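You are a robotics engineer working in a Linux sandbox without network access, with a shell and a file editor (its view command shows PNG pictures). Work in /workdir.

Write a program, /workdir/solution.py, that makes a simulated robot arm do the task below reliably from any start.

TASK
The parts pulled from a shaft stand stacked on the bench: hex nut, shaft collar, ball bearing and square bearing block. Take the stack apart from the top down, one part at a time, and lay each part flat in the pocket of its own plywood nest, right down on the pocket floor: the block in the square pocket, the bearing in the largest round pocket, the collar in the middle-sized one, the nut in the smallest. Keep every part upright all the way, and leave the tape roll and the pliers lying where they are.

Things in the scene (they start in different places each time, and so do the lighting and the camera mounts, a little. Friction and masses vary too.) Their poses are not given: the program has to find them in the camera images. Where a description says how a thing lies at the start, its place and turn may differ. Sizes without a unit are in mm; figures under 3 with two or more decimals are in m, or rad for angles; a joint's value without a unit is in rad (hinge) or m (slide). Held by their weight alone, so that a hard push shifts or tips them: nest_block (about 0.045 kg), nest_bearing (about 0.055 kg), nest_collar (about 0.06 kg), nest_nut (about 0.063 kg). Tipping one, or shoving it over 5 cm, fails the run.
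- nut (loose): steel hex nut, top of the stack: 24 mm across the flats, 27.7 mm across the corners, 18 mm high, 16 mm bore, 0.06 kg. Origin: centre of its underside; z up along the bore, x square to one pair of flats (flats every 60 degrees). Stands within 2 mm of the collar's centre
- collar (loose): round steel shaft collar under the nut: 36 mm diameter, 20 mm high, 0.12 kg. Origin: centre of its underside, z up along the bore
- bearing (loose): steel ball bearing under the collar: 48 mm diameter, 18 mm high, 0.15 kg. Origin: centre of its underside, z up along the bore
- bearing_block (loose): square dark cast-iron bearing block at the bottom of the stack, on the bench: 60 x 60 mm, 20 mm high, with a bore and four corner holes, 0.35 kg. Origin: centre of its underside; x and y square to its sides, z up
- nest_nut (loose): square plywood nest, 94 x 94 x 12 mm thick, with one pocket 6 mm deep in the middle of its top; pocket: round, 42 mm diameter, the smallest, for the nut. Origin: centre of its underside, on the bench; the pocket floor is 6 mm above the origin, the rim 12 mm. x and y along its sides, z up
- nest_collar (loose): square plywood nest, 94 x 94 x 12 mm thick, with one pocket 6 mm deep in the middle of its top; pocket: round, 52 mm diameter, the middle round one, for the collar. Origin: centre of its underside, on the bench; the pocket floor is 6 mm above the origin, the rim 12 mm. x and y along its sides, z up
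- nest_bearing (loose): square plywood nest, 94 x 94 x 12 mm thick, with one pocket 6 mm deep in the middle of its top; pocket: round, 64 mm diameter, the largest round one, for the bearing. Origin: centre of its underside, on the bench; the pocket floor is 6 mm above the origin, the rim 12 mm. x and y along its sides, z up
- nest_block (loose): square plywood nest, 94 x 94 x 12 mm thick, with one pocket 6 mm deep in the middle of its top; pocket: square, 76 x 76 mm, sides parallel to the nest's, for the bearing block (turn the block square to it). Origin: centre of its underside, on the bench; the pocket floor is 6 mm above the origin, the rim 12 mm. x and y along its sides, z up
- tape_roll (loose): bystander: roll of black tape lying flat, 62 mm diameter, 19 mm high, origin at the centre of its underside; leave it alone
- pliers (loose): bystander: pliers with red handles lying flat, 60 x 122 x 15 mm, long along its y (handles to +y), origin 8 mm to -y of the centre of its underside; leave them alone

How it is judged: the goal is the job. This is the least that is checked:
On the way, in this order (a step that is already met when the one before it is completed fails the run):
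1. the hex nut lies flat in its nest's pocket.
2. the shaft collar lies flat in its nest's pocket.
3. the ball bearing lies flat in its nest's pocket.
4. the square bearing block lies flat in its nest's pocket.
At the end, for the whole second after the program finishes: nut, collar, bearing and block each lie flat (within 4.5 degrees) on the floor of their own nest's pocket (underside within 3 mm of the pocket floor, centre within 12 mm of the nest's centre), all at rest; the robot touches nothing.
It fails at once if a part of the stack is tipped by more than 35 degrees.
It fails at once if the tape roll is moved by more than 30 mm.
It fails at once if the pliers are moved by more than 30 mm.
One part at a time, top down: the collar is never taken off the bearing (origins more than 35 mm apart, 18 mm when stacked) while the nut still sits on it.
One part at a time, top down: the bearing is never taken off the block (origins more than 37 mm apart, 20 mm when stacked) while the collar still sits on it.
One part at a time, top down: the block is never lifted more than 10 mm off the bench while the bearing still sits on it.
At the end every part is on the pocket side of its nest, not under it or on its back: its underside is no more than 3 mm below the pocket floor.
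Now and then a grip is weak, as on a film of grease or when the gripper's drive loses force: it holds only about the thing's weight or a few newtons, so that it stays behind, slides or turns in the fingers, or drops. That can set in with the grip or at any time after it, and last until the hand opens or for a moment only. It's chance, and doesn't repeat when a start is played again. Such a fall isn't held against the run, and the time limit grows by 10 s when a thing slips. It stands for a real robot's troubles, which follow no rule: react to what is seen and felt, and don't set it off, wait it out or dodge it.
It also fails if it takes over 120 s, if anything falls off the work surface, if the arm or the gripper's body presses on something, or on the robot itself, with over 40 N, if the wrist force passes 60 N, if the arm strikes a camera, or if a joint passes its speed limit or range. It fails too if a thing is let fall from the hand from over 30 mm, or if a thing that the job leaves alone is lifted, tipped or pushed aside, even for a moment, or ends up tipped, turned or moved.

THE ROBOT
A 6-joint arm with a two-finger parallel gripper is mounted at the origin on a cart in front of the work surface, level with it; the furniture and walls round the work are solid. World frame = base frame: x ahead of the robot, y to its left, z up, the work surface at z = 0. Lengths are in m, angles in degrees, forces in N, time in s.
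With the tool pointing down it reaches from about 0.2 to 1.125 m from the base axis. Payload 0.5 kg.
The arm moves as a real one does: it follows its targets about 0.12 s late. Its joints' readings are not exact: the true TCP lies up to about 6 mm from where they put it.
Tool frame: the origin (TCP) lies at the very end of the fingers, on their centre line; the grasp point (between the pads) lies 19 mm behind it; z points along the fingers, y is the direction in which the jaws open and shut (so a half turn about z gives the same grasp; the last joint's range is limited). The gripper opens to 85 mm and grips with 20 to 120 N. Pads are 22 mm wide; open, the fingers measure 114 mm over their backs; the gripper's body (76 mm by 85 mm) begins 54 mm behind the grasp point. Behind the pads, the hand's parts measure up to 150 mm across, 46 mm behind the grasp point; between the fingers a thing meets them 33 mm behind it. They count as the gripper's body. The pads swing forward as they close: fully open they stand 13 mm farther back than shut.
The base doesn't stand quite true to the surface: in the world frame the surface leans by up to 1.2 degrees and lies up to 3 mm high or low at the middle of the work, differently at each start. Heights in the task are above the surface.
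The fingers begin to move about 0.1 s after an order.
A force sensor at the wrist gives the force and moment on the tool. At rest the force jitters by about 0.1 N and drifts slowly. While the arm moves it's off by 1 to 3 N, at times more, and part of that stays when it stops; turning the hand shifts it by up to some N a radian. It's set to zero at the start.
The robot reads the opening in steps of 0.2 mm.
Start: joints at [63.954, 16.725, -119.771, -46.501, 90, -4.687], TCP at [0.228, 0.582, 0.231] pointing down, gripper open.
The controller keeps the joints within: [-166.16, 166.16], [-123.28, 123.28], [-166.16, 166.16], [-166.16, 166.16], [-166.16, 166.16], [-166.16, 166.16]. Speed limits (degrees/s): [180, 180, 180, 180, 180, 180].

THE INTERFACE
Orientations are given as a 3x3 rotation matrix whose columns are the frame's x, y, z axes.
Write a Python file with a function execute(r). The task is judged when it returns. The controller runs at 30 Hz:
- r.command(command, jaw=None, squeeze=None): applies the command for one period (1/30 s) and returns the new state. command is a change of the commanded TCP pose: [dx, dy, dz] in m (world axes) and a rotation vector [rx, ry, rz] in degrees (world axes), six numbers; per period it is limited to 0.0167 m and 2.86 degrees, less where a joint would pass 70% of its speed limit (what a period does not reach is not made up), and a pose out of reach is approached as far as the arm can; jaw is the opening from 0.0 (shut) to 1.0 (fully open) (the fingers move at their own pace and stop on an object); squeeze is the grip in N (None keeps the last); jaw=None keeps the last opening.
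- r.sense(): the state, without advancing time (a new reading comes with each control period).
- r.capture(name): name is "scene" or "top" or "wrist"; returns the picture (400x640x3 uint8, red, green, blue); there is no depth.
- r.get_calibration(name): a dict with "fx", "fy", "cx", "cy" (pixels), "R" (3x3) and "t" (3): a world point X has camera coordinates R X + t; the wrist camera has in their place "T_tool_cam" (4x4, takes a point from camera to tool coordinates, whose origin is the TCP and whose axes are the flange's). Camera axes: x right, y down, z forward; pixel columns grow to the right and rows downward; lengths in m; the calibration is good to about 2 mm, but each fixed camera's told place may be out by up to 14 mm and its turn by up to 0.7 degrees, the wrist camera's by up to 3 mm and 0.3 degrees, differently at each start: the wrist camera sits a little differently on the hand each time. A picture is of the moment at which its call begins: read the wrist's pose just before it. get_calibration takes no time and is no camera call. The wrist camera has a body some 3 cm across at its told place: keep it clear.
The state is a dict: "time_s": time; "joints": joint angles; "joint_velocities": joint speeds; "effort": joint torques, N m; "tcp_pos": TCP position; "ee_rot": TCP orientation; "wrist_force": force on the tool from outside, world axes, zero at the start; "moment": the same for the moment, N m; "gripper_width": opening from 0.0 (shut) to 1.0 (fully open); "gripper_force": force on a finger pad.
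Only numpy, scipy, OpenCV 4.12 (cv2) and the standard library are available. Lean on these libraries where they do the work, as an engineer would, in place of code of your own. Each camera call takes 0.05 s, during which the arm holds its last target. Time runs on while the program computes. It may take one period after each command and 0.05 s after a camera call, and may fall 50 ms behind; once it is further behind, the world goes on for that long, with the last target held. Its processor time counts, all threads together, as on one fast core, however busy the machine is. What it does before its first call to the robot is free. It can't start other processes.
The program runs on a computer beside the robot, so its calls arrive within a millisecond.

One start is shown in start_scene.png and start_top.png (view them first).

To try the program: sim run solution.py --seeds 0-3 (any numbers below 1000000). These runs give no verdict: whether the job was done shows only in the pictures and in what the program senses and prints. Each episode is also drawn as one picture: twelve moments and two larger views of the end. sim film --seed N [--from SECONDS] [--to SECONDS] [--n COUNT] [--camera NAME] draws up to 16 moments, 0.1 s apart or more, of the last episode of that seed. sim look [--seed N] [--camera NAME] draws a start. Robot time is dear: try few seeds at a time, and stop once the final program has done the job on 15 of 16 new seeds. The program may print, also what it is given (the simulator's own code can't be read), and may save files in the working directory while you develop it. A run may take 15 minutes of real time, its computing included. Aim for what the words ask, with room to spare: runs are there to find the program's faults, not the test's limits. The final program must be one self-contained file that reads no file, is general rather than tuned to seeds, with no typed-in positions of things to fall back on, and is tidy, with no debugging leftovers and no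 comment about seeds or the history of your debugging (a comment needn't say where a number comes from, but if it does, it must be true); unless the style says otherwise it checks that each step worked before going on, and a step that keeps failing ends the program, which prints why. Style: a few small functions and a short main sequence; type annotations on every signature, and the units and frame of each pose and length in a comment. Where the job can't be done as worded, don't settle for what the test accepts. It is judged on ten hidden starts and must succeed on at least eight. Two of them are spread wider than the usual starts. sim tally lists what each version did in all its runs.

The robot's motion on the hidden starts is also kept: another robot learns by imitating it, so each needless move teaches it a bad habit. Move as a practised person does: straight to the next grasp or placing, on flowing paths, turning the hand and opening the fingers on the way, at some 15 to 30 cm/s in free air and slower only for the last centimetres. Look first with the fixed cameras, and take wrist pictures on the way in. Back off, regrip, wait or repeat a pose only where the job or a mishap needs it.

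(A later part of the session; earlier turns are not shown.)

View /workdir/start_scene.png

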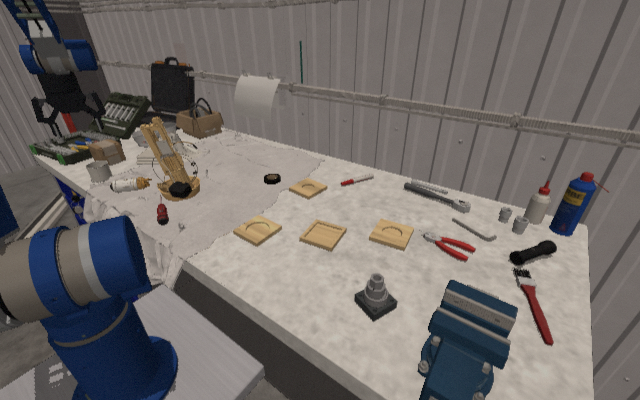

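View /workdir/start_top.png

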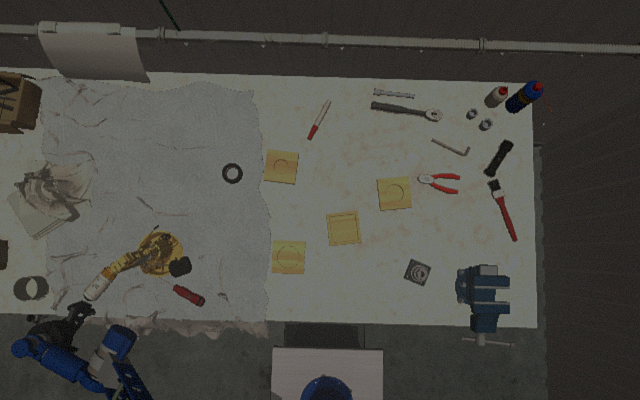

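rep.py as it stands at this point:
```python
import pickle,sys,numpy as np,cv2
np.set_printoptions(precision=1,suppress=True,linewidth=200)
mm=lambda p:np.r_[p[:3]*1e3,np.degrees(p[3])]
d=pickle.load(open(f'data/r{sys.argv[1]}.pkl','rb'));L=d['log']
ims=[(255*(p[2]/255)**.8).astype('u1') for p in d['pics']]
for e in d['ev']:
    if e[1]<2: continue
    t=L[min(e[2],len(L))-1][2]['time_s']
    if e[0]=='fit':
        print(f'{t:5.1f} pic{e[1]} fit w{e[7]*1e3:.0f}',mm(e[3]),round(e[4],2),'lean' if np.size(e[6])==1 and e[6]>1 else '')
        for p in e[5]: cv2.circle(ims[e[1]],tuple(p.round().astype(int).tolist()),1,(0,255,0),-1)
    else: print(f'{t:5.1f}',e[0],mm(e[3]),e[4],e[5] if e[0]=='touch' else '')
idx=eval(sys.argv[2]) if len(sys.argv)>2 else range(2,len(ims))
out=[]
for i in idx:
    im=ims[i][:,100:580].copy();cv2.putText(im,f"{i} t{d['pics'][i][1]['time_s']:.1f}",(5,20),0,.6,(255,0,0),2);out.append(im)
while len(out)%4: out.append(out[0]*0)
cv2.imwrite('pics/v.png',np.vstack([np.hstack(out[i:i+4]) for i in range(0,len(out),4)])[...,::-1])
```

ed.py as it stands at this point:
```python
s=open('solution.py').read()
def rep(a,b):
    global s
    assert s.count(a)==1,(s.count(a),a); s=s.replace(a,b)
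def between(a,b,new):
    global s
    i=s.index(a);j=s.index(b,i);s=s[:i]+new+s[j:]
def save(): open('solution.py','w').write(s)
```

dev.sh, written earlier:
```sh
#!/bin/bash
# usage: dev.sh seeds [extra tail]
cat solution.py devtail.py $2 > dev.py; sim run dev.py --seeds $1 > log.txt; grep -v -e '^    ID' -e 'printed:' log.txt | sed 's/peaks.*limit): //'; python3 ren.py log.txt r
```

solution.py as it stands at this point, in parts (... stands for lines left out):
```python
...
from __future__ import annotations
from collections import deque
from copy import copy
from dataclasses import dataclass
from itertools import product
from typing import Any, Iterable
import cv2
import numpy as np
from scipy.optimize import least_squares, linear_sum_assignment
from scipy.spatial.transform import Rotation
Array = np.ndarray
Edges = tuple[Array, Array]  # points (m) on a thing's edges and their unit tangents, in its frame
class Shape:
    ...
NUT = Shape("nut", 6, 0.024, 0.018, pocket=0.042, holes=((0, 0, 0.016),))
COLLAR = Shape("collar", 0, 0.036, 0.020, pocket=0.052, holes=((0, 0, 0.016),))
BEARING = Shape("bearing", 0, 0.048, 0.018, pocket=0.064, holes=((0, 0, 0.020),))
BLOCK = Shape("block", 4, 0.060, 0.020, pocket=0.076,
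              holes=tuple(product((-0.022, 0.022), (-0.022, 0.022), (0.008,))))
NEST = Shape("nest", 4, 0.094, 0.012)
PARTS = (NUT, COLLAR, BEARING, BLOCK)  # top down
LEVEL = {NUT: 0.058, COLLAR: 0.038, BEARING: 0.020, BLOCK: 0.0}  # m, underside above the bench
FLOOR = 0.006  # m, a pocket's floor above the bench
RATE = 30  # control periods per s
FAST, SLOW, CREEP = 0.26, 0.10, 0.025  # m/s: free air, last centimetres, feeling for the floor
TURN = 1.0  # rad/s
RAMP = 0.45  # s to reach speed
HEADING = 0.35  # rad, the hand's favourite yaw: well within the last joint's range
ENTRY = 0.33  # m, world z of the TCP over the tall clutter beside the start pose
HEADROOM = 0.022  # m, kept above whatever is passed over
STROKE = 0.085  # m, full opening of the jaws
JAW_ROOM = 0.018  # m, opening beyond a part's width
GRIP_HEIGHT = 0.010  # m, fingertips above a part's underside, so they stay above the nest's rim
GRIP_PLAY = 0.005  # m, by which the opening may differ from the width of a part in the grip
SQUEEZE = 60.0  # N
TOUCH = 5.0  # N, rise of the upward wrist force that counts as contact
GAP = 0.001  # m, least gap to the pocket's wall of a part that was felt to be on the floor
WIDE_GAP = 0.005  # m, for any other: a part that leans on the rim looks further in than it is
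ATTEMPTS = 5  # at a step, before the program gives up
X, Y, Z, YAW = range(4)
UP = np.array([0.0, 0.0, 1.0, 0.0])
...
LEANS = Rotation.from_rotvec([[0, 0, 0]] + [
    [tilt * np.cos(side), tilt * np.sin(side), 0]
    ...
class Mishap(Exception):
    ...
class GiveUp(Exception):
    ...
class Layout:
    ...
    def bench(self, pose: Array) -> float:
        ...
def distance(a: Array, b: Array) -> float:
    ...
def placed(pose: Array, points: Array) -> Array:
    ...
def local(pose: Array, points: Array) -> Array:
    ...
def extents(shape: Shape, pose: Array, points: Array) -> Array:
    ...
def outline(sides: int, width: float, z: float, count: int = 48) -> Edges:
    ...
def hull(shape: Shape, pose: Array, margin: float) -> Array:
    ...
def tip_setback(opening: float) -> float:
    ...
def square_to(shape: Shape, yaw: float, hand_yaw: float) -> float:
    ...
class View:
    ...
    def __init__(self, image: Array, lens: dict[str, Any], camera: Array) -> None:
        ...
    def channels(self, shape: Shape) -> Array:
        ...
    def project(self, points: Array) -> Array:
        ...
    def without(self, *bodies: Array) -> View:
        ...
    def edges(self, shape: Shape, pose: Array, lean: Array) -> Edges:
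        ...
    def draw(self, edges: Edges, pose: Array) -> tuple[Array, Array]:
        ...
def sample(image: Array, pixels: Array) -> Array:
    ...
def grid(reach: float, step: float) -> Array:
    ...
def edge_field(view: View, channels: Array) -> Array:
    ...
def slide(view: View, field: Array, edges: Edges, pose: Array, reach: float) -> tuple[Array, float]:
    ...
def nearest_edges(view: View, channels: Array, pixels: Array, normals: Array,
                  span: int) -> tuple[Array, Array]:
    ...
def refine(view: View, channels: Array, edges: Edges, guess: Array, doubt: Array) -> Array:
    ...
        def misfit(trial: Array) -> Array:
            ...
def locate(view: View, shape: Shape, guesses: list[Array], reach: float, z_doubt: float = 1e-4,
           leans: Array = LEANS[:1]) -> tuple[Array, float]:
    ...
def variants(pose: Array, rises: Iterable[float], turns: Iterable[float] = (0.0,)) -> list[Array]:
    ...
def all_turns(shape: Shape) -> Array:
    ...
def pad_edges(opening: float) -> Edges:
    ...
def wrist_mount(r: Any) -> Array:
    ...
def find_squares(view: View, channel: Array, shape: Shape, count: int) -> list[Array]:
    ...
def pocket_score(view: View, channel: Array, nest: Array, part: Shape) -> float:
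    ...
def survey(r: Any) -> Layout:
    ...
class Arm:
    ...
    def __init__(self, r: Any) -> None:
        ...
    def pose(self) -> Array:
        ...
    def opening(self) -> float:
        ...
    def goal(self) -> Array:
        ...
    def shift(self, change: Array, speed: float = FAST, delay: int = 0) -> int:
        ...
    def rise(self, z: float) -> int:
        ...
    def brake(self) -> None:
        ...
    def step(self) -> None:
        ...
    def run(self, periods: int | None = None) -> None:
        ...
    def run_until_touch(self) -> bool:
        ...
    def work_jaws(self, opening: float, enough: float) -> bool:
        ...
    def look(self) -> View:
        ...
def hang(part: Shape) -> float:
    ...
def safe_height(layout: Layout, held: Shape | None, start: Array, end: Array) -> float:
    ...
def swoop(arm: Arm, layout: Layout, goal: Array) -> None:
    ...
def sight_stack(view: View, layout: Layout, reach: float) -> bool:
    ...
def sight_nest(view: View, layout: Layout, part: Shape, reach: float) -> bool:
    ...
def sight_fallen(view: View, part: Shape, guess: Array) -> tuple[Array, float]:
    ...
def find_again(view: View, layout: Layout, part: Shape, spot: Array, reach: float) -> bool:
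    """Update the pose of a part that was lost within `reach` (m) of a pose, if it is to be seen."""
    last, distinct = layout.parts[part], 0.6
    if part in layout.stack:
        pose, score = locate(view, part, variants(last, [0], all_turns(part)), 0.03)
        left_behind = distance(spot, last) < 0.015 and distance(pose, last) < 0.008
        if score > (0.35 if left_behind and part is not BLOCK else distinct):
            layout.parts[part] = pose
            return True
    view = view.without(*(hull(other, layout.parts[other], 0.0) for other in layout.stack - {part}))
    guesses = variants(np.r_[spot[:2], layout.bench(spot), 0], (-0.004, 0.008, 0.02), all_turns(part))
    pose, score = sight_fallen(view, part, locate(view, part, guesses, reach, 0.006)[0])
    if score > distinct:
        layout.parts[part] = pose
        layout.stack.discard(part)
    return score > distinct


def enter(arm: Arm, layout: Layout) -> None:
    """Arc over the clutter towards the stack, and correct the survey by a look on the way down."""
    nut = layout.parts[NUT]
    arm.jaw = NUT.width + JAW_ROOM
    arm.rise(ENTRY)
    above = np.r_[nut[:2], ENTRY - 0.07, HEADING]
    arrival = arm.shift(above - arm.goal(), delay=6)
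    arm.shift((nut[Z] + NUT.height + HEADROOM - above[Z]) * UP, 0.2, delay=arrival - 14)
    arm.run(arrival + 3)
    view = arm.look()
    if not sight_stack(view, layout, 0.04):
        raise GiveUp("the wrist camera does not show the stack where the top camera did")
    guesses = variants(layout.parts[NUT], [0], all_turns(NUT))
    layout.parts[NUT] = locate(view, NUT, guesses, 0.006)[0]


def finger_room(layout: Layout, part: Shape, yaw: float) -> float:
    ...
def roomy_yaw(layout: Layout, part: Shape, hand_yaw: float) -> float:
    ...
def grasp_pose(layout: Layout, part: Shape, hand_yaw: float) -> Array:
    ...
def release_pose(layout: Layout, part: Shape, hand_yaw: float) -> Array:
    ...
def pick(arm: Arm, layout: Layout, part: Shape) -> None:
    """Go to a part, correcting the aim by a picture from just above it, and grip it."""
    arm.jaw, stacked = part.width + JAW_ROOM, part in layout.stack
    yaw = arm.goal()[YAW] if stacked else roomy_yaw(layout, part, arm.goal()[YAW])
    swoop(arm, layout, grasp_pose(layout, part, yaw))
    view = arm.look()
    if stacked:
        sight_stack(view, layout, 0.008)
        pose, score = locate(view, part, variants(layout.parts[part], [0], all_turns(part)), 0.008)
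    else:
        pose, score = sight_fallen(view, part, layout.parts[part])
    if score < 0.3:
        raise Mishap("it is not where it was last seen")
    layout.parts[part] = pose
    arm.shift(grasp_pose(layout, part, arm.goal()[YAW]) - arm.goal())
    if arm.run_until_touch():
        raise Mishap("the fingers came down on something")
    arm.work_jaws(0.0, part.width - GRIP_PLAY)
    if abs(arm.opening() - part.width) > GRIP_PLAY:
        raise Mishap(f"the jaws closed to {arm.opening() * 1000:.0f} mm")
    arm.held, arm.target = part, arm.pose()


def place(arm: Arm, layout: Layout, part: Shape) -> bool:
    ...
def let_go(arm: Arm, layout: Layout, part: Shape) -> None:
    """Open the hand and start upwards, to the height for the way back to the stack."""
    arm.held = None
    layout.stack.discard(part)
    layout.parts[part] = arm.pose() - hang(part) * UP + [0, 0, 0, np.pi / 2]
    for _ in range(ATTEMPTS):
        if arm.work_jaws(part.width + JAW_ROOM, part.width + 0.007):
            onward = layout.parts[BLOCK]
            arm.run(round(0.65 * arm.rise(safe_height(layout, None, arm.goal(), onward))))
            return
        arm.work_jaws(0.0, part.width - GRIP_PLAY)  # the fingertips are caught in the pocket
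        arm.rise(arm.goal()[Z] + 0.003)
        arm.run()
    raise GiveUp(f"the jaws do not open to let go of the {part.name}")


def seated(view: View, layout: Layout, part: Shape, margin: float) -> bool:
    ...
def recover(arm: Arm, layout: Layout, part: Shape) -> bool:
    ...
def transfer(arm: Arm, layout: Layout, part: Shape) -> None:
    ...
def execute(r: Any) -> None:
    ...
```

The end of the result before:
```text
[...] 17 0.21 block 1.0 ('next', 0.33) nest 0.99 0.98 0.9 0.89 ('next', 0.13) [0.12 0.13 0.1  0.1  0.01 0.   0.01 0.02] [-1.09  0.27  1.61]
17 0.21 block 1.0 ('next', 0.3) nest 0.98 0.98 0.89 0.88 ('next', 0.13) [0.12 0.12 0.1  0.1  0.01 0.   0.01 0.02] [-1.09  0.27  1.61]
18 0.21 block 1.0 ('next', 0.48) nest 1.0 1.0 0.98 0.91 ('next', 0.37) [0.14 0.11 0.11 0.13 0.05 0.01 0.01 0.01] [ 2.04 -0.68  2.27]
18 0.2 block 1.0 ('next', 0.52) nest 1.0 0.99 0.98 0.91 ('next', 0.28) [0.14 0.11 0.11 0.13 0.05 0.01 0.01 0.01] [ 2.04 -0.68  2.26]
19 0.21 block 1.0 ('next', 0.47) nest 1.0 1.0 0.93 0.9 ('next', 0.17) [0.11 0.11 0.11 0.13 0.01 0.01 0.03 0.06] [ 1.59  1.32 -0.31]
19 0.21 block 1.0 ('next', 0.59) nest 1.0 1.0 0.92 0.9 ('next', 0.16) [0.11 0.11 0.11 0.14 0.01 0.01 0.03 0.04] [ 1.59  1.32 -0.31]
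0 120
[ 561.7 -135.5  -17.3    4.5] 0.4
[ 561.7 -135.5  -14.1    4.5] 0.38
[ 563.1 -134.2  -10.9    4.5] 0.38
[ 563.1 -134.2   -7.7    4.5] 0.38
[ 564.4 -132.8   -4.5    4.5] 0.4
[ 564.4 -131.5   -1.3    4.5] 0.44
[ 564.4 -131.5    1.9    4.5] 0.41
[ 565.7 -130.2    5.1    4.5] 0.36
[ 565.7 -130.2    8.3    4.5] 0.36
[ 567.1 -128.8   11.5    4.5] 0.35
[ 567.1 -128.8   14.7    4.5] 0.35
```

```bash
cd /workdir && python3 rep.py 1 "[15,16,17,18,19,20,21,22]" | tail -18; cat > t13.py <<'E'
# offline: how far the corrected survey is from each nest's later wrist fit; and score changes v12 -> now
import pickle,numpy as np,glob,solution as S,v12 as V
np.set_printoptions(precision=1,suppress=True,linewidth=200)
class R:
    def __init__(s,d):s.d=d
    def capture(s,n):return s.d['pics'][s.i][2]
    def get_calibration(s,n):return s.d['cal'][n]
    def sense(s):return s.d['pics'][s.i][1]
E=[];SC={}
for f in sorted(glob.glob('data/r*.pkl')):
    d=pickle.load(open(f,'rb'));r=R(d);r.i=0;L=S.survey(r);r.i=1;arm=S.Arm(r);old=V.Arm(r);r.i=2
    assert S.sight_stack(arm.look(),L,.04)
    for p in S.PARTS:
        F=[e[3] for e in d['ev'] if e[0]=='fit' and e[1]>2 and e[7]>.08 and e[4]>.35 and S.distance(e[3],L.nests[p])<.05]
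        if F: E.append((F[0]-L.nests[p])*[1e3,1e3,1e3,57.3])
    if int(f[6:-4])<8: continue
    seen=set()
    for e in d['ev']:
        if e[0]=='fit' and e[1]>2 and e[7]<.08 and e[4]>.5 and e[6]==1 and (e[1],e[7]) not in seen:
            seen.add((e[1],e[7]));r.i=e[1];k=int(np.argmin([abs(p.width-e[7]) for p in S.PARTS]))
            a=S.locate(arm.look(),S.PARTS[k],[e[3]+[.003,-.002,0,0]],.008);b=V.locate(old.look(),V.PARTS[k],[e[3]+[.003,-.002,0,0]],.008)
            SC.setdefault(k,[]).append((b[1],a[1],S.distance(a[0],b[0])*1e3))
E=np.array(E);print(len(E),'sd',E.std(0),'max',abs(E).max(0))
np.set_printoptions(precision=2)
for k,v in sorted(SC.items()): v=np.array(v);print(S.PARTS[k].name,len(v),'min',v.min(0),'mean',v.mean(0),'max',v.max(0))
E
python3 t13.py
```

View /workdir/pics/v.png

```text
 27.7 pic15 fit w94 [656.  200.2 -24.6  -8.2] 0.85 
 27.7 pic15 fit w60 [648.8 201.6 -18.6  82. ] 0.64 
 28.6 pic16 fit w60 [659.4 197.7   2.2  82.1] 0.95 
 29.3 touch [658.8 198.1   6.5  -7.8] False None
 30.2 pic17 fit w94 [654.7 201.6 -27.3  -8.2] 0.44 
 30.6 touch [656.9 201.8   7.2  -8.2] True block
 31.2 pic18 fit w94 [642.4 202.9 -26.   -8.1] 0.76 
 31.2 pic18 fit w60 [651.4 197.6 -20.   82. ] 0.52 
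 31.2 recover [653.8 201.4  30.5  -8.2] block 
 31.9 pic19 fit w60 [659.  202.2   2.6  82. ] 0.82 
 31.9 pic19 fit w94 [645.7 201.5 -24.8  -8.4] 0.78 
 31.9 pic19 fit w60 [654.1 205.7 -18.8  82. ] 0.61 
 32.8 pic20 fit w60 [658.9 202.2   2.6  82. ] 0.95 
 33.5 touch [657.8 202.3   6.8  -8. ] False None
 34.3 pic21 fit w94 [656.4 200.5 -22.5  -8.1] 0.47 
 34.7 touch [651.4 201.4  12.1  -8.2] True block
 35.3 pic22 fit w94 [656.6 196.5  -4.9  -8. ] 0.72 
 35.3 pic22 fit w60 [654.4 201.9   1.3  81.8] 0.95 
66 sd [1.9 2.3 2.8 0.8] max [6.2 7.1 7.5 5. ]
nut 40 min [0.61 0.61 0.  ] mean [0.84 0.84 0.01] max [0.94 0.94 0.05]
collar 38 min [0.58 0.58 0.  ] mean [0.81 0.81 0.01] max [0.92 0.92 0.09]
bearing 38 min [0.59 0.59 0.  ] mean [0.8  0.8  0.01] max [0.95 0.95 0.03]
block 69 min [0.53 0.53 0.  ] mean [0.77 0.77 0.01] max [0.93 0.93 0.22]
```

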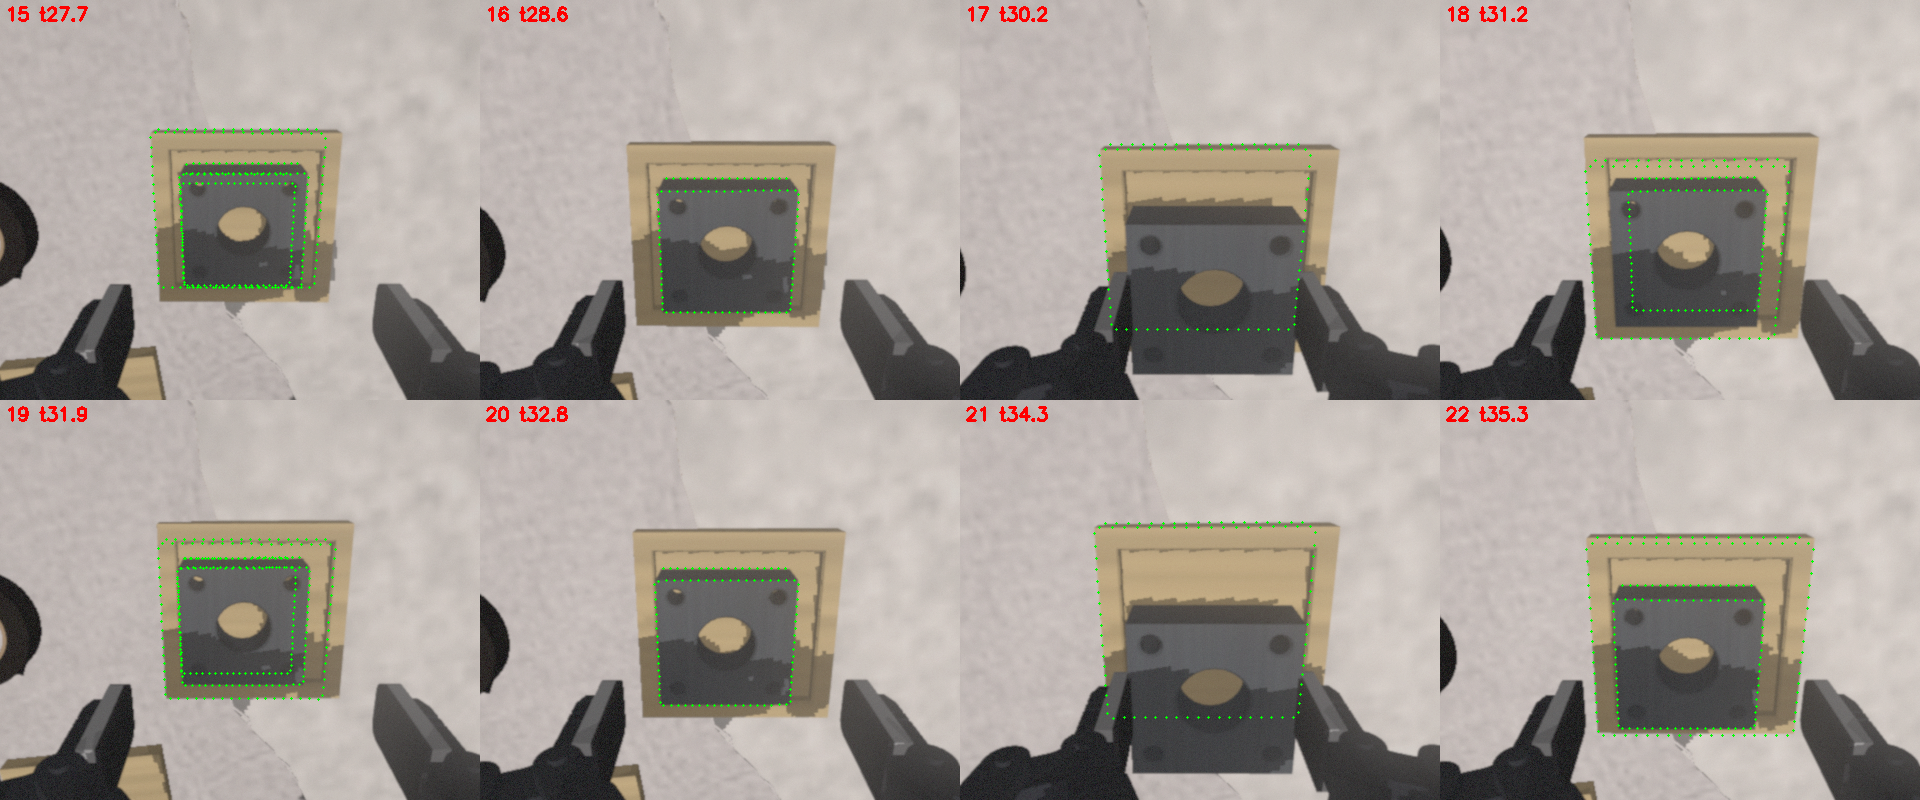

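```bash
cd /workdir && ./dev.sh 18-19 droptail.py
```

```text
seed 18: ran (45.28 s, 4.83 s of it while the program computed)
  {'wrist_N': 12.76, 'joint_speed': 0.34}
    nut: it slipped out of the fingers
       at t 5.76 [622.7  81.8  91.8  41.4]
    collar: it slipped out of the fingers
       at t 18.03 [542.5 285.8  32.   42.7]
    bearing: it slipped out of the fingers
       at t 26.0 [443.7  61.1  54.3  42.6]
    block: it slipped out of the fingers
       at t 34.42 [ 572.9 -108.7   54.6   92.7]
    block: it slipped out of the fingers
       at t 38.19 [567.4 -90.   39.   93.7]
    All four parts lie in their pockets.
seed 19: ran (25.97 s, 1.17 s of it while the program computed)
  {'wrist_N': 5.41, 'joint_speed': 0.19}
    nut: it slipped out of the fingers
       at t 7.42 [474.4 -96.7  84.2  15. ]
    collar: it slipped out of the fingers
       at t 15.82 [664.9 -61.   62.8  14.8]
    collar: the jaws closed to 31 mm
       at t 18.25 [ 688.8 -146.    43.1   14.8]
    collar: the jaws closed to 31 mm
       at t 20.15 [ 690.  -147.6   44.3   14.8]
    collar: the jaws closed to 31 mm
       at t 22.05 [ 690.5 -147.8   44.7   14.7]
    collar: the jaws closed to 31 mm
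       at t 23.95 [ 689.7 -147.6   44.4   14.7]
    Stopped: the collar is not in its pocket after 5 attempts.
seed 18 drawn, picture: /workdir/pics/film_67_18.png
seed 19 drawn, picture: /workdir/pics/film_67_19.png
2 run
```

```bash
cd /workdir && python3 rep.py 19 "range(7,15)" | tail -48; cat lg.py; python3 lg.py 19 16.8 18.4
```

View /workdir/pics/v.png

```text
  4.3 pic2 fit w60 [ 681.  -152.5   -2.2  -24.6] 0.78 
  4.3 pic2 fit w24 [ 680.2 -153.6   55.8  -15.7] 0.75 
  5.2 pic3 fit w60 [ 679.6 -152.3   -2.9  -24.7] 0.71 
  5.2 pic3 fit w24 [ 678.7 -153.3   55.1  -15. ] 0.81 
  5.7 touch [ 679.  -152.2   66.1   15. ] False None
  7.4 recover [474.4 -96.7  84.2  15. ] nut 
  7.9 pic4 fit w24 [ 648.7 -183.3   55.1  -15. ] 0.0 
  7.9 pic4 fit w24 [454.1 -90.6   2.2  44.6] 0.84 
  7.9 pic4 fit w24 [454.  -90.7   2.   44.6] 0.84 
  7.9 pic4 fit w24 [454.  -90.7   2.   44.6] 0.84 lean
  7.9 pic4 fit w94 [461.3 -92.9  -4.6   1.3] 0.9 
  7.9 pic4 fit w24 [453.7 -90.8   1.4  44.5] 0.85 
  9.1 pic5 fit w24 [453.4 -90.4   1.   44.8] 0.87 
  9.1 pic5 fit w24 [453.4 -90.4   1.   44.8] 0.87 lean
 10.0 touch [452.7 -90.1  10.3  14.7] False None
 10.9 pic6 fit w94 [459.6 -92.3  -3.9   1.3] 0.72 
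 12.0 touch [460.  -92.9  10.7  14.7] True nut
 12.7 pic7 fit w94 [458.8 -92.   -2.8   1.4] 0.74 
 12.7 pic7 fit w24 [460.4 -93.    3.2 104.2] 0.85 
 14.1 pic8 fit w60 [ 679.8 -152.4   -2.9  -24.7] 0.73 
 14.1 pic8 fit w36 [ 680.4 -152.7   35.   -24.7] 0.77 
 14.7 touch [ 679.7 -152.5   43.6   14.8] False None
 15.8 recover [664.9 -61.   62.8  14.8] collar 
 16.6 pic9 fit w36 [ 686.7 -137.7   35.   -24.7] 0.65 
 17.4 pic10 fit w60 [ 679.3 -152.8   -3.2  -24.6] 0.77 
 17.4 pic10 fit w36 [ 689.6 -146.3   34.7  -24.6] 0.66 
 18.0 touch [ 688.4 -145.9   42.9   14.8] False None
 18.2 recover [ 688.8 -146.    43.1   14.8] collar 
 18.9 pic11 fit w36 [ 689.3 -147.3   34.7  -24.6] 0.63 
 19.3 pic12 fit w60 [ 679.7 -152.5   -2.6  -24.6] 0.79 
 19.3 pic12 fit w36 [ 690.  -147.3   35.3  -24.6] 0.66 
 19.9 touch [ 689.8 -147.6   44.3   14.8] False None
 20.1 recover [ 690.  -147.6   44.3   14.8] collar 
 20.8 pic13 fit w36 [ 689.7 -147.2   35.3  -24.6] 0.62 
 21.2 pic14 fit w60 [ 679.9 -152.5   -2.3  -24.6] 0.79 
 21.2 pic14 fit w36 [ 690.2 -147.3   35.6  -24.6] 0.65 
 21.8 touch [ 690.3 -147.7   44.8   14.7] False None
 22.1 recover [ 690.5 -147.8   44.7   14.7] collar 
 22.7 pic15 fit w36 [ 689.9 -147.1   35.6  -24.6] 0.62 
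 23.1 pic16 fit w60 [ 679.9 -152.5   -2.3  -24.6] 0.8 
 23.1 pic16 fit w36 [ 690.2 -147.2   35.7  -24.6] 0.65 
 23.7 touch [ 691.  -148.    45.3   14.7] False None
 23.9 recover [ 689.7 -147.6   44.4   14.7] collar 
 24.6 pic17 fit w36 [ 689.9 -147.1   35.7  -24.6] 0.62 
import pickle,sys,numpy as np
np.set_printoptions(precision=1,suppress=True,linewidth=200)
d=pickle.load(open(f'data/r{sys.argv[1]}.pkl','rb'))
for a,b in zip(sys.argv[2::2],sys.argv[3::2]):
  for c,k,st in d['log']:
    if float(a)<=st['time_s']<=float(b): print(f"{st['time_s']:.2f}",c[:3]*1e3,st['tcp_pos']*1e3,st['wrist_force'],f"jaw {k['jaw']*85:.0f} w {st['gripper_width']*85:.1f} gf {st['gripper_force']:.1f}")
  print()
16.80 [ 0.6 -2.3 -0. ] [664.1 -61.3  77.1] [-0.2  0.4 -0.1] jaw 54 w 54.1 gf 0.0
16.83 [ 0.9 -3.2 -0. ] [664.3 -62.1  77.2] [-1.   0.4 -0.4] jaw 54 w 54.1 gf 0.0
16.87 [ 1.2 -4.1 -0. ] [664.8 -63.4  77.6] [-1.   0.5 -1.2] jaw 54 w 54.1 gf 0.0
16.90 [ 1.4 -4.9 -0. ] [665.5 -65.4  78. ] [-0.4  0.5 -1. ] jaw 54 w 54.1 gf 0.0
16.93 [ 1.6 -5.6 -0. ] [666.6 -68.3  78.7] [ 0.   1.  -0.7] jaw 54 w 54.1 gf 0.0
16.97 [ 1.7 -6.1 -0. ] [667.9 -72.   79.6] [-1.6  0.6 -1.2] jaw 54 w 54.1 gf 0.0
17.00 [ 1.8 -6.4 -0. ] [669.5 -76.6  80.8] [ 0.1  1.6 -0.8] jaw 54 w 54.1 gf 0.0
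17.03 [ 1.8 -6.5 -0. ] [671.5 -81.9  81.9] [-0.7  0.3 -0.8] jaw 54 w 54.1 gf 0.0
17.07 [ 1.8 -6.4 -0. ] [673.4 -87.8  82.5] [-0.1  0.3 -0.8] jaw 54 w 54.1 gf 0.0
17.10 [ 1.7 -6.1 -0. ] [675.3 -94.   82.7] [-1.2  0.3 -0. ] jaw 54 w 54.1 gf 0.0
17.13 [ 1.6 -5.6 -0.1] [ 677.1 -100.4   82.5] [-0.3 -0.1 -0.4] jaw 54 w 54.1 gf 0.0
17.17 [ 1.4 -4.9 -0.3] [ 678.8 -106.9   82.1] [ 0.7 -0.1 -0.1] jaw 54 w 54.1 gf 0.0
17.20 [ 1.2 -4.1 -0.6] [ 680.4 -113.    81.5] [ 0.6 -0.1 -1.2] jaw 54 w 54.1 gf 0.0
17.23 [ 0.9 -3.2 -0.9] [ 681.8 -118.8   80.7] [ 0.1 -0.2  0. ] jaw 54 w 54.1 gf 0.0
17.27 [ 0.6 -2.3 -1.2] [ 683.1 -124.    79.9] [ 1.  -1.1  0.2] jaw 54 w 54.1 gf 0.0
17.30 [ 0.4 -1.5 -1.6] [ 684.1 -128.4   78.8] [ 0.3 -1.5 -0.7] jaw 54 w 54.1 gf 0.0
17.33 [ 0.2 -0.8 -1.9] [ 685.  -131.9   77.4] [-0.5 -1.1 -1.1] jaw 54 w 54.1 gf 0.0
17.37 [ 0.1 -0.3 -2.2] [ 685.5 -134.6   75.8] [-0.2 -0.6 -0.8] jaw 54 w 54.1 gf 0.0
17.40 [ 0.  -0.  -2.5] [ 685.5 -136.3   73.7] [-0.9 -0.7 -0.4] jaw 54 w 54.1 gf 0.0
17.48 [ 0.  -0.  -2.6] [ 684.9 -137.9   67.8] [-0.1 -0.5 -0.8] jaw 54 w 54.1 gf 0.0
17.52 [ 0.1 -0.4 -2.7] [ 685.1 -138.    66.1] [-0.1 -0.7 -0.6] jaw 54 w 54.1 gf 0.0
17.55 [ 0.3 -0.9 -2.7] [ 685.4 -138.    64.5] [-0.6 -0.5 -0.1] jaw 54 w 54.1 gf 0.0
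17.58 [ 0.5 -1.4 -2.6] [ 685.6 -138.1   62.7] [-0.1 -0.5 -0.6] jaw 54 w 54.1 gf 0.0
17.62 [ 0.5 -1.6 -2.5] [ 685.7 -138.2   60.4] [ 0.1 -0.2 -0.9] jaw 54 w 54.1 gf 0.0
17.65 [ 0.5 -1.6 -2.3] [ 685.9 -138.8   57.9] [ 0.3  0.5 -1.7] jaw 54 w 54.1 gf 0.0
17.68 [ 0.5 -1.4 -2. ] [ 686.2 -139.7   55.3] [ 0.2  0.4 -1.2] jaw 54 w 54.1 gf 0.0
17.72 [ 0.3 -0.9 -1.6] [ 686.7 -140.8   52.8] [-0.2 -0.3 -1. ] jaw 54 w 54.1 gf 0.0
17.75 [ 0.1 -0.4 -1.2] [ 687.2 -142.1   50.5] [ 0.1  0.1 -0.5] jaw 54 w 54.1 gf 0.0
17.78 [ 0.  -0.  -0.9] [ 687.6 -143.3   48.5] [-0.  -0.2 -0.4] jaw 54 w 54.1 gf 0.0
17.82 [ 0.   0.  -0.6] [ 687.9 -144.3   46.7] [ 0.7 -0.3 -0.5] jaw 54 w 54.1 gf 0.0
17.85 [ 0.   0.  -0.3] [ 688.1 -145.    45.3] [-0.  -0.3 -1.3] jaw 54 w 54.1 gf 0.0
17.88 [ 0.   0.  -0.1] [ 688.3 -145.5   44.2] [-0.2  0.3 -0.8] jaw 54 w 54.1 gf 0.0
17.92 [ 0.  0. -0.] [ 688.3 -145.7   43.5] [-0.2  0.1 -0.3] jaw 54 w 54.1 gf 0.0
17.95 [0. 0. 0.] [ 688.4 -145.9   43.1] [ 0.  -0.4 -0.2] jaw 54 w 54.1 gf 0.0
17.98 [0. 0. 0.] [ 688.4 -145.9   42.9] [ 0.1 -0.  -0.1] jaw 54 w 54.1 gf 0.0
18.02 [0. 0. 0.] [ 688.5 -146.    43. ] [ 0.1  0.  -0. ] jaw 0 w 54.1 gf 0.0
18.05 [0. 0. 0.] [ 688.6 -146.    43. ] [ 0.2  0.1 -0.1] jaw 0 w 54.1 gf 0.0
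18.08 [0. 0. 0.] [ 688.7 -146.    43.1] [ 0.1 -0.1 -0.1] jaw 0 w 54.1 gf 0.0
18.12 [0. 0. 0.] [ 688.7 -146.    43.1] [ 0.2 -0.1 -0.3] jaw 0 w 50.5 gf 0.0
18.15 [0. 0. 0.] [ 688.8 -146.    43.1] [ 0.1 -0.  -0.2] jaw 0 w 45.8 gf 0.0
18.18 [0. 0. 0.] [ 688.8 -146.    43.1] [ 0.1 -0.  -0.2] jaw 0 w 40.8 gf 0.0
18.22 [0. 0. 0.] [ 688.8 -146.    43.1] [-0.1 -0.1 -0.1] jaw 0 w 35.8 gf 0.0
18.25 [0. 0. 0.] [ 688.8 -146.    43.1] [ 0.  -0.1 -0.3] jaw 0 w 30.9 gf 0.0
18.28 [-0.   0.   0.1] [ 688.8 -146.    43.1] [-0.  -0.  -0.1] jaw 54 w 25.9 gf 0.0
18.32 [-0.   0.   0.4] [ 688.8 -146.    43.1] [-0.1 -0.1 -0.1] jaw 54 w 20.9 gf 0.0
18.35 [-0.   0.   1.2] [ 688.8 -146.    43.1] [ 0.1 -0.1 -0.1] jaw 54 w 15.9 gf 0.0
18.38 [-0.   0.   2.1] [ 688.8 -146.    43.1] [-0.1  0.1 -0.1] jaw 54 w 19.4 gf 0.0
```

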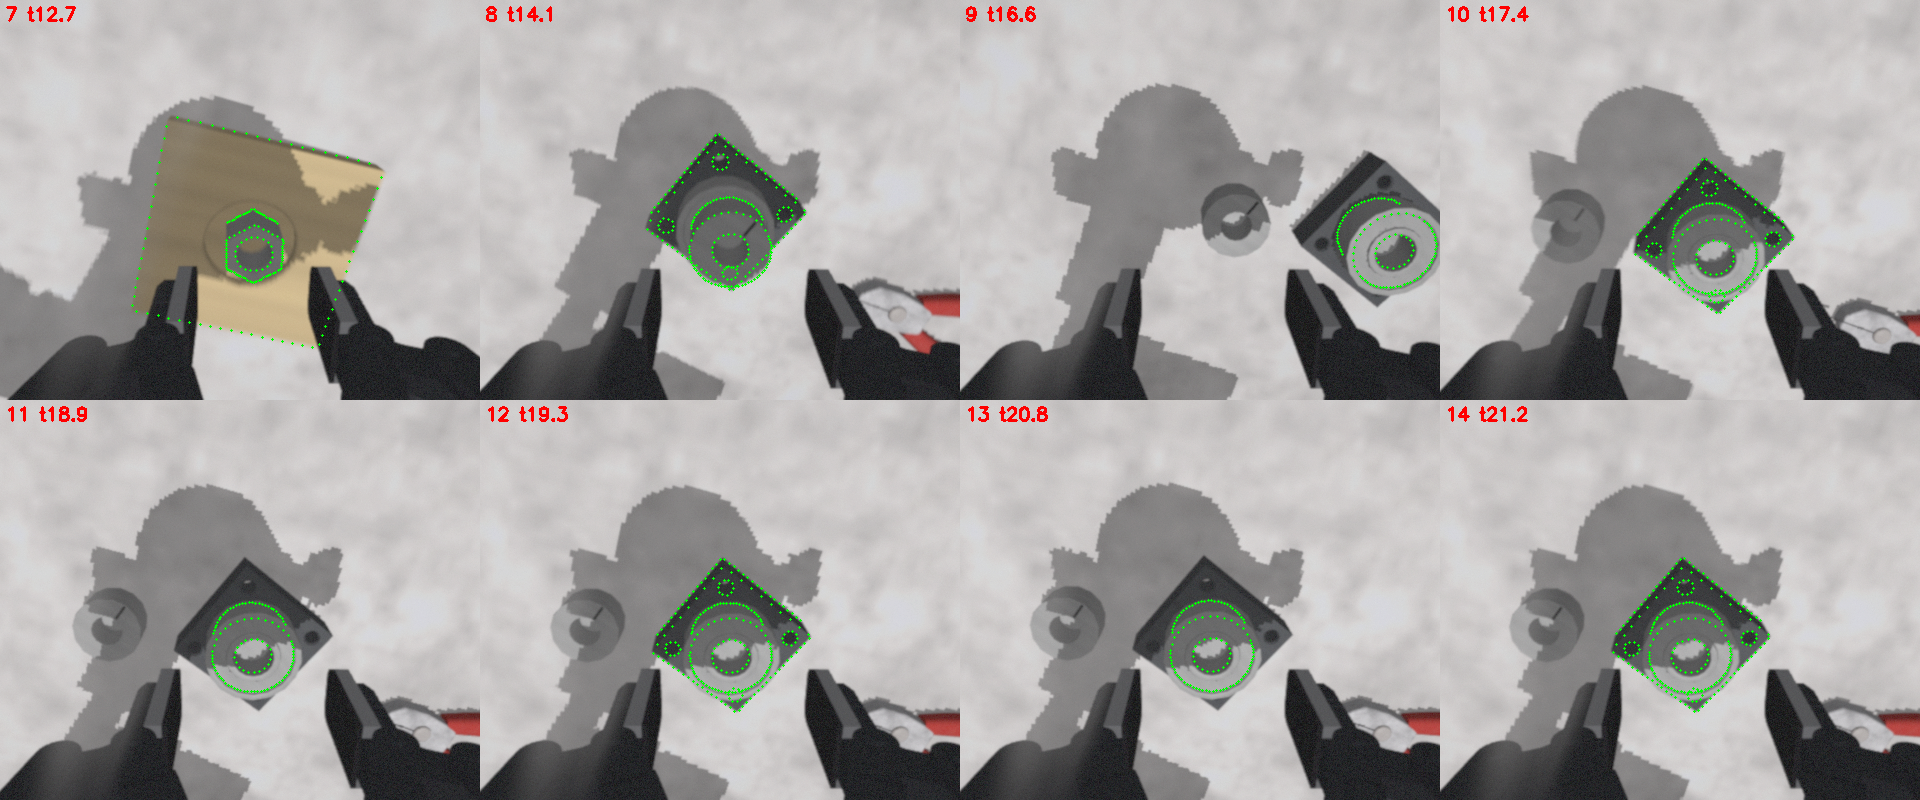

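```bash
cd /workdir && python3 - <<'E'
from ed import *
import ed
s=open('solution.py').read()
a=s.index('    last, distinct = layout.parts[part], 0.6');b=s.index('\n\ndef enter(')
rep(s[a:b],'''    last, score, least = layout.parts[part], 0.0, 0.6
    if part in layout.stack:
        pose, score = locate(view, part, variants(last, [0], all_turns(part)), 0.03)
        if part is not BLOCK and distance(spot, last) < 0.015 and distance(pose, last) < 0.008:
            least = 0.35  # lost right there, so most likely left behind
    if score < 0.72:  # up to here the part below can pass for it
        view = view.without(*(hull(other, at, 0.0) for other, at in layout.parts.items()
                              if other is not part and distance(at, spot) < 0.2))
        on_bench = np.r_[spot[:2], layout.bench(spot), 0]
        guesses = variants(on_bench, (-0.004, 0.008, 0.02), all_turns(part))
        fallen, rival = sight_fallen(view, part, locate(view, part, guesses, reach, 0.006)[0])
        if rival > max(score, 0.6):
            pose, score = fallen, rival
            layout.stack.discard(part)
    if score > least:
        layout.parts[part] = pose
    return score > least
''')
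rep('''    arm.work_jaws(0.0, part.width - GRIP_PLAY)
    if abs(arm.opening() - part.width) > GRIP_PLAY:
        raise Mishap(f"the jaws closed to {arm.opening() * 1000:.0f} mm")
''','''    if arm.work_jaws(0.0, part.width - GRIP_PLAY):
        layout.stack.discard(part)
        raise Mishap("the jaws closed on nothing")
    if arm.opening() > part.width + GRIP_PLAY:
        raise Mishap(f"the jaws stopped at {arm.opening() * 1000:.0f} mm")
''')
save()
E
cat > t14.py <<'E'
import pickle,numpy as np,glob,time,solution as S,v12 as V
np.set_printoptions(precision=0,suppress=True,linewidth=200)
class R:
    def __init__(s,d):s.d=d
    def capture(s,n):return s.d['pics'][s.i][2]
    def get_calibration(s,n):return s.d['cal'][n]
    def sense(s):return s.d['pics'][s.i][1]
for n in range(5,20):
    d=pickle.load(open(f'data/r{n}.pkl','rb'));r=R(d)
    for e in d['ev']:
        if e[0]!='recover' or len(e)<8 or e[1]>=len(d['pics']): continue
        out=[]
        for M in (V,S):
            r.i=1;arm=M.Arm(r);r.i=e[1];P={p.name:p for p in M.PARTS};part=P[e[4]];k=M.PARTS.index(part)
            parts={P[a]:b for a,b in e[5].items()};nests={P[a]:b for a,b in e[6].items()}
            st=set(M.PARTS[k+1:])
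            if M.distance(parts[part],parts[M.BLOCK])<.02 and M.distance(parts[part],nests[part])>.06: st.add(part)
            L=M.Layout(parts,nests,st);t=time.time();ok=M.find_again(arm.look(),L,part,e[3],.06)
            out.append((ok,part in L.stack,L.parts[part][:3]*1e3,round(time.time()-t,2)))
        print(n,e[1],e[4],e[3][:3]*1e3,*out[0],'|',*out[1],'DIFF' if out[0][0]!=out[1][0] or abs(out[0][2]-out[1][2]).max()>2 else '')
E
python3 t14.py
```

```text
5 5 nut [479. 325.  38.] True False [477. 330.   9.] 0.38 | True False [477. 330.   9.] 0.38 
5 8 collar [452.  69.  63.] True False [445.  66.   3.] 0.14 | True False [445.  66.   3.] 0.14 
5 10 bearing [621. 142.  74.] True False [634. 139.  -1.] 0.14 | True False [634. 139.  -1.] 0.14 
5 15 block [ 561. -149.   64.] True False [ 552. -140.   -5.] 0.59 | True False [ 552. -140.   -5.] 0.56 
5 17 block [ 563. -141.   17.] True False [ 552. -140.   -5.] 0.56 | True False [ 552. -140.   -5.] 0.55 
5 19 block [ 564. -136.   13.] True False [ 554. -167.   -5.] 0.56 | True False [ 554. -167.   -5.] 0.55 
5 21 block [ 569. -168.   13.] True False [ 554. -197.   -6.] 0.56 | True False [ 554. -197.   -6.] 0.55 
6 4 nut [630. -51.  84.] False True [661. -81.  56.] 0.36 | False True [661. -81.  56.] 0.37 
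6 7 nut [668. -69.  66.] False True [668. -70.  57.] 0.36 | False True [668. -70.  57.] 0.36 
6 9 nut [665. -72.  56.] False True [666. -73.  47.] 0.36 | False True [666. -73.  47.] 0.36 
6 11 nut [676. -85.  56.] False True [675. -85.  45.] 0.37 | False True [675. -85.  45.] 0.37 
6 13 nut [ 694. -129.   69.] False False [ 695. -130.   60.] 0.34 | False False [ 695. -130.   60.] 0.34 
7 4 nut [ 418. -190.   88.] True False [ 467. -172.   -3.] 0.36 | True False [ 467. -172.   -3.] 0.37 
7 9 collar [548. 150.  72.] True False [559. 176.   6.] 0.13 | True False [559. 176.   6.] 0.13 
7 14 bearing [576. -32.  60.] True False [552. -36.   2.] 0.14 | True False [552. -36.   2.] 0.14 
7 19 block [465. -14.  50.] True False [467. -24.  -1.] 0.57 | True False [467. -24.  -1.] 0.56 
8 5 nut [456. -77.  84.] True False [452. -80.   4.] 0.35 | True False [452. -80.   4.] 0.36 
8 10 collar [643. 115.  72.] True False [648.  81.   0.] 0.13 | True False [648.  81.   0.] 0.13 
8 15 bearing [ 599. -128.   55.] True False [ 559. -151.   -2.] 0.13 | True False [ 559. -151.   -2.] 0.13 
8 17 bearing [ 557. -149.   23.] True False [ 558. -149.   -2.] 0.12 | True False [ 558. -149.   -2.] 0.12 
8 23 block [471. 134.  54.] True False [471. 145.   8.] 0.56 | True False [471. 145.   8.] 0.54 
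9 4 nut [522. 111.  78.] True False [535. 110.  -3.] 0.34 | True False [535. 110.  -3.] 0.34 
9 9 collar [ 538. -107.   67.] True True [543. -94.  36.] 0.01 | True True [543. -94.  36.] 0.12 
9 13 collar [ 504. -207.   35.] True False [ 504. -211.    4.] 0.11 | True False [ 504. -211.    4.] 0.11 
9 18 bearing [600.  77.  59.] True False [606.  70.  -5.] 0.12 | True False [606.  70.  -5.] 0.12 
9 23 block [ 649. -121.   58.] True False [ 663. -130.    3.] 0.56 | True False [ 663. -130.    3.] 0.55 
10 5 nut [557.  93.  62.] True False [558.  99.   6.] 0.34 | True False [558.  99.   6.] 0.34 
10 10 collar [ 517. -105.   68.] True True [ 531. -107.   37.] 0.01 | True True [ 531. -107.   37.] 0.01 
10 15 bearing [625. -86.  62.] True False [ 589. -104.   -3.] 0.13 | True False [ 589. -104.   -3.] 0.13 
10 20 block [523. -78.  53.] True True [530. -97.  -0.] 0.04 | True True [530. -97.  -0.] 0.04 
11 4 nut [463.  -1.  75.] True False [463.   7.  -6.] 0.35 | True False [463.   7.  -6.] 0.35 
11 9 collar [546. -56.  62.] True False [543. -72.  -7.] 0.12 | True False [543. -72.  -7.] 0.12 
11 15 bearing [647. 154.  46.] True False [663. 161.   3.] 0.12 | True False [663. 161.   3.] 0.13 
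11 20 block [494. 135.  44.] True True [495. 147.  -6.] 0.04 | True True [495. 147.  -6.] 0.04 
12 4 nut [561.  49.  93.] True False [604.  23.  -1.] 0.35 | True False [604.  23.  -1.] 0.34 
12 10 collar [ 452. -127.   50.] True False [ 457. -125.    4.] 0.12 | True False [ 457. -125.    4.] 0.12 
12 16 bearing [410. 258.  45.] True False [410. 280.   5.] 0.13 | True False [410. 280.   5.] 0.13 
12 21 block [449.  89.  47.] True True [439. 104.  -3.] 0.04 | True True [439. 104.  -3.] 0.04 
13 4 nut [458. 214.  62.] True False [467. 201.  12.] 0.34 | True False [467. 201.  12.] 0.35 
13 10 collar [615. 225.  44.] True False [612. 230.   2.] 0.12 | True False [612. 230.   2.] 0.12 
13 16 bearing [ 427. -121.   40.] True False [ 438. -128.    5.] 0.12 | True False [ 438. -128.    5.] 0.12 
13 21 block [ 577. -143.   51.] True True [ 580. -158.   -3.] 0.03 | True True [ 580. -158.   -3.] 0.03 
17 4 nut [470.  54.  82.] True True [468.  55.  58.] 0.02 | True True [468.  55.  58.] 0.02 
17 6 nut [466.  55.  84.] True True [465.  55.  58.] 0.02 | True True [465.  55.  58.] 0.02 
17 11 collar [480.  -9.  69.] False True [472.  57.  38.] 0.12 | False True [472.  57.  38.] 0.12 
18 4 nut [623.  82.  92.] False True [606. 112.  59.] 0.35 | False True [606. 112.  59.] 0.35 
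18 11 collar [542. 286.  32.] True False [551. 292.   5.] 0.13 | True False [551. 292.   5.] 0.14 
18 16 bearing [444.  61.  54.] True False [426.  54.   3.] 0.13 | True False [426.  54.   3.] 0.14 
18 21 block [ 573. -109.   55.] True False [570. -90.  12.] 0.55 | True False [570. -90.  12.] 0.57 
18 23 block [567. -90.  39.] True False [566. -90.  12.] 0.5 | True False [566. -90.  12.] 0.51 
19 4 nut [474. -97.  84.] True False [454. -91.   2.] 0.34 | True False [454. -91.   2.] 0.34 
19 9 collar [665. -61.  63.] True True [ 687. -138.   35.] 0.01 | True False [667. -77.  -3.] 0.12 DIFF
19 11 collar [ 689. -146.   43.] True True [ 689. -147.   35.] 0.01 | True True [ 689. -147.   35.] 0.12 
19 13 collar [ 690. -148.   44.] True True [ 690. -147.   35.] 0.01 | True True [ 690. -147.   35.] 0.12 
19 15 collar [ 690. -148.   45.] True True [ 690. -147.   36.] 0.01 | True True [ 690. -147.   36.] 0.12 
19 17 collar [ 690. -148.   44.] True True [ 690. -147.   36.] 0.01 | True True [ 690. -147.   36.] 0.12
```

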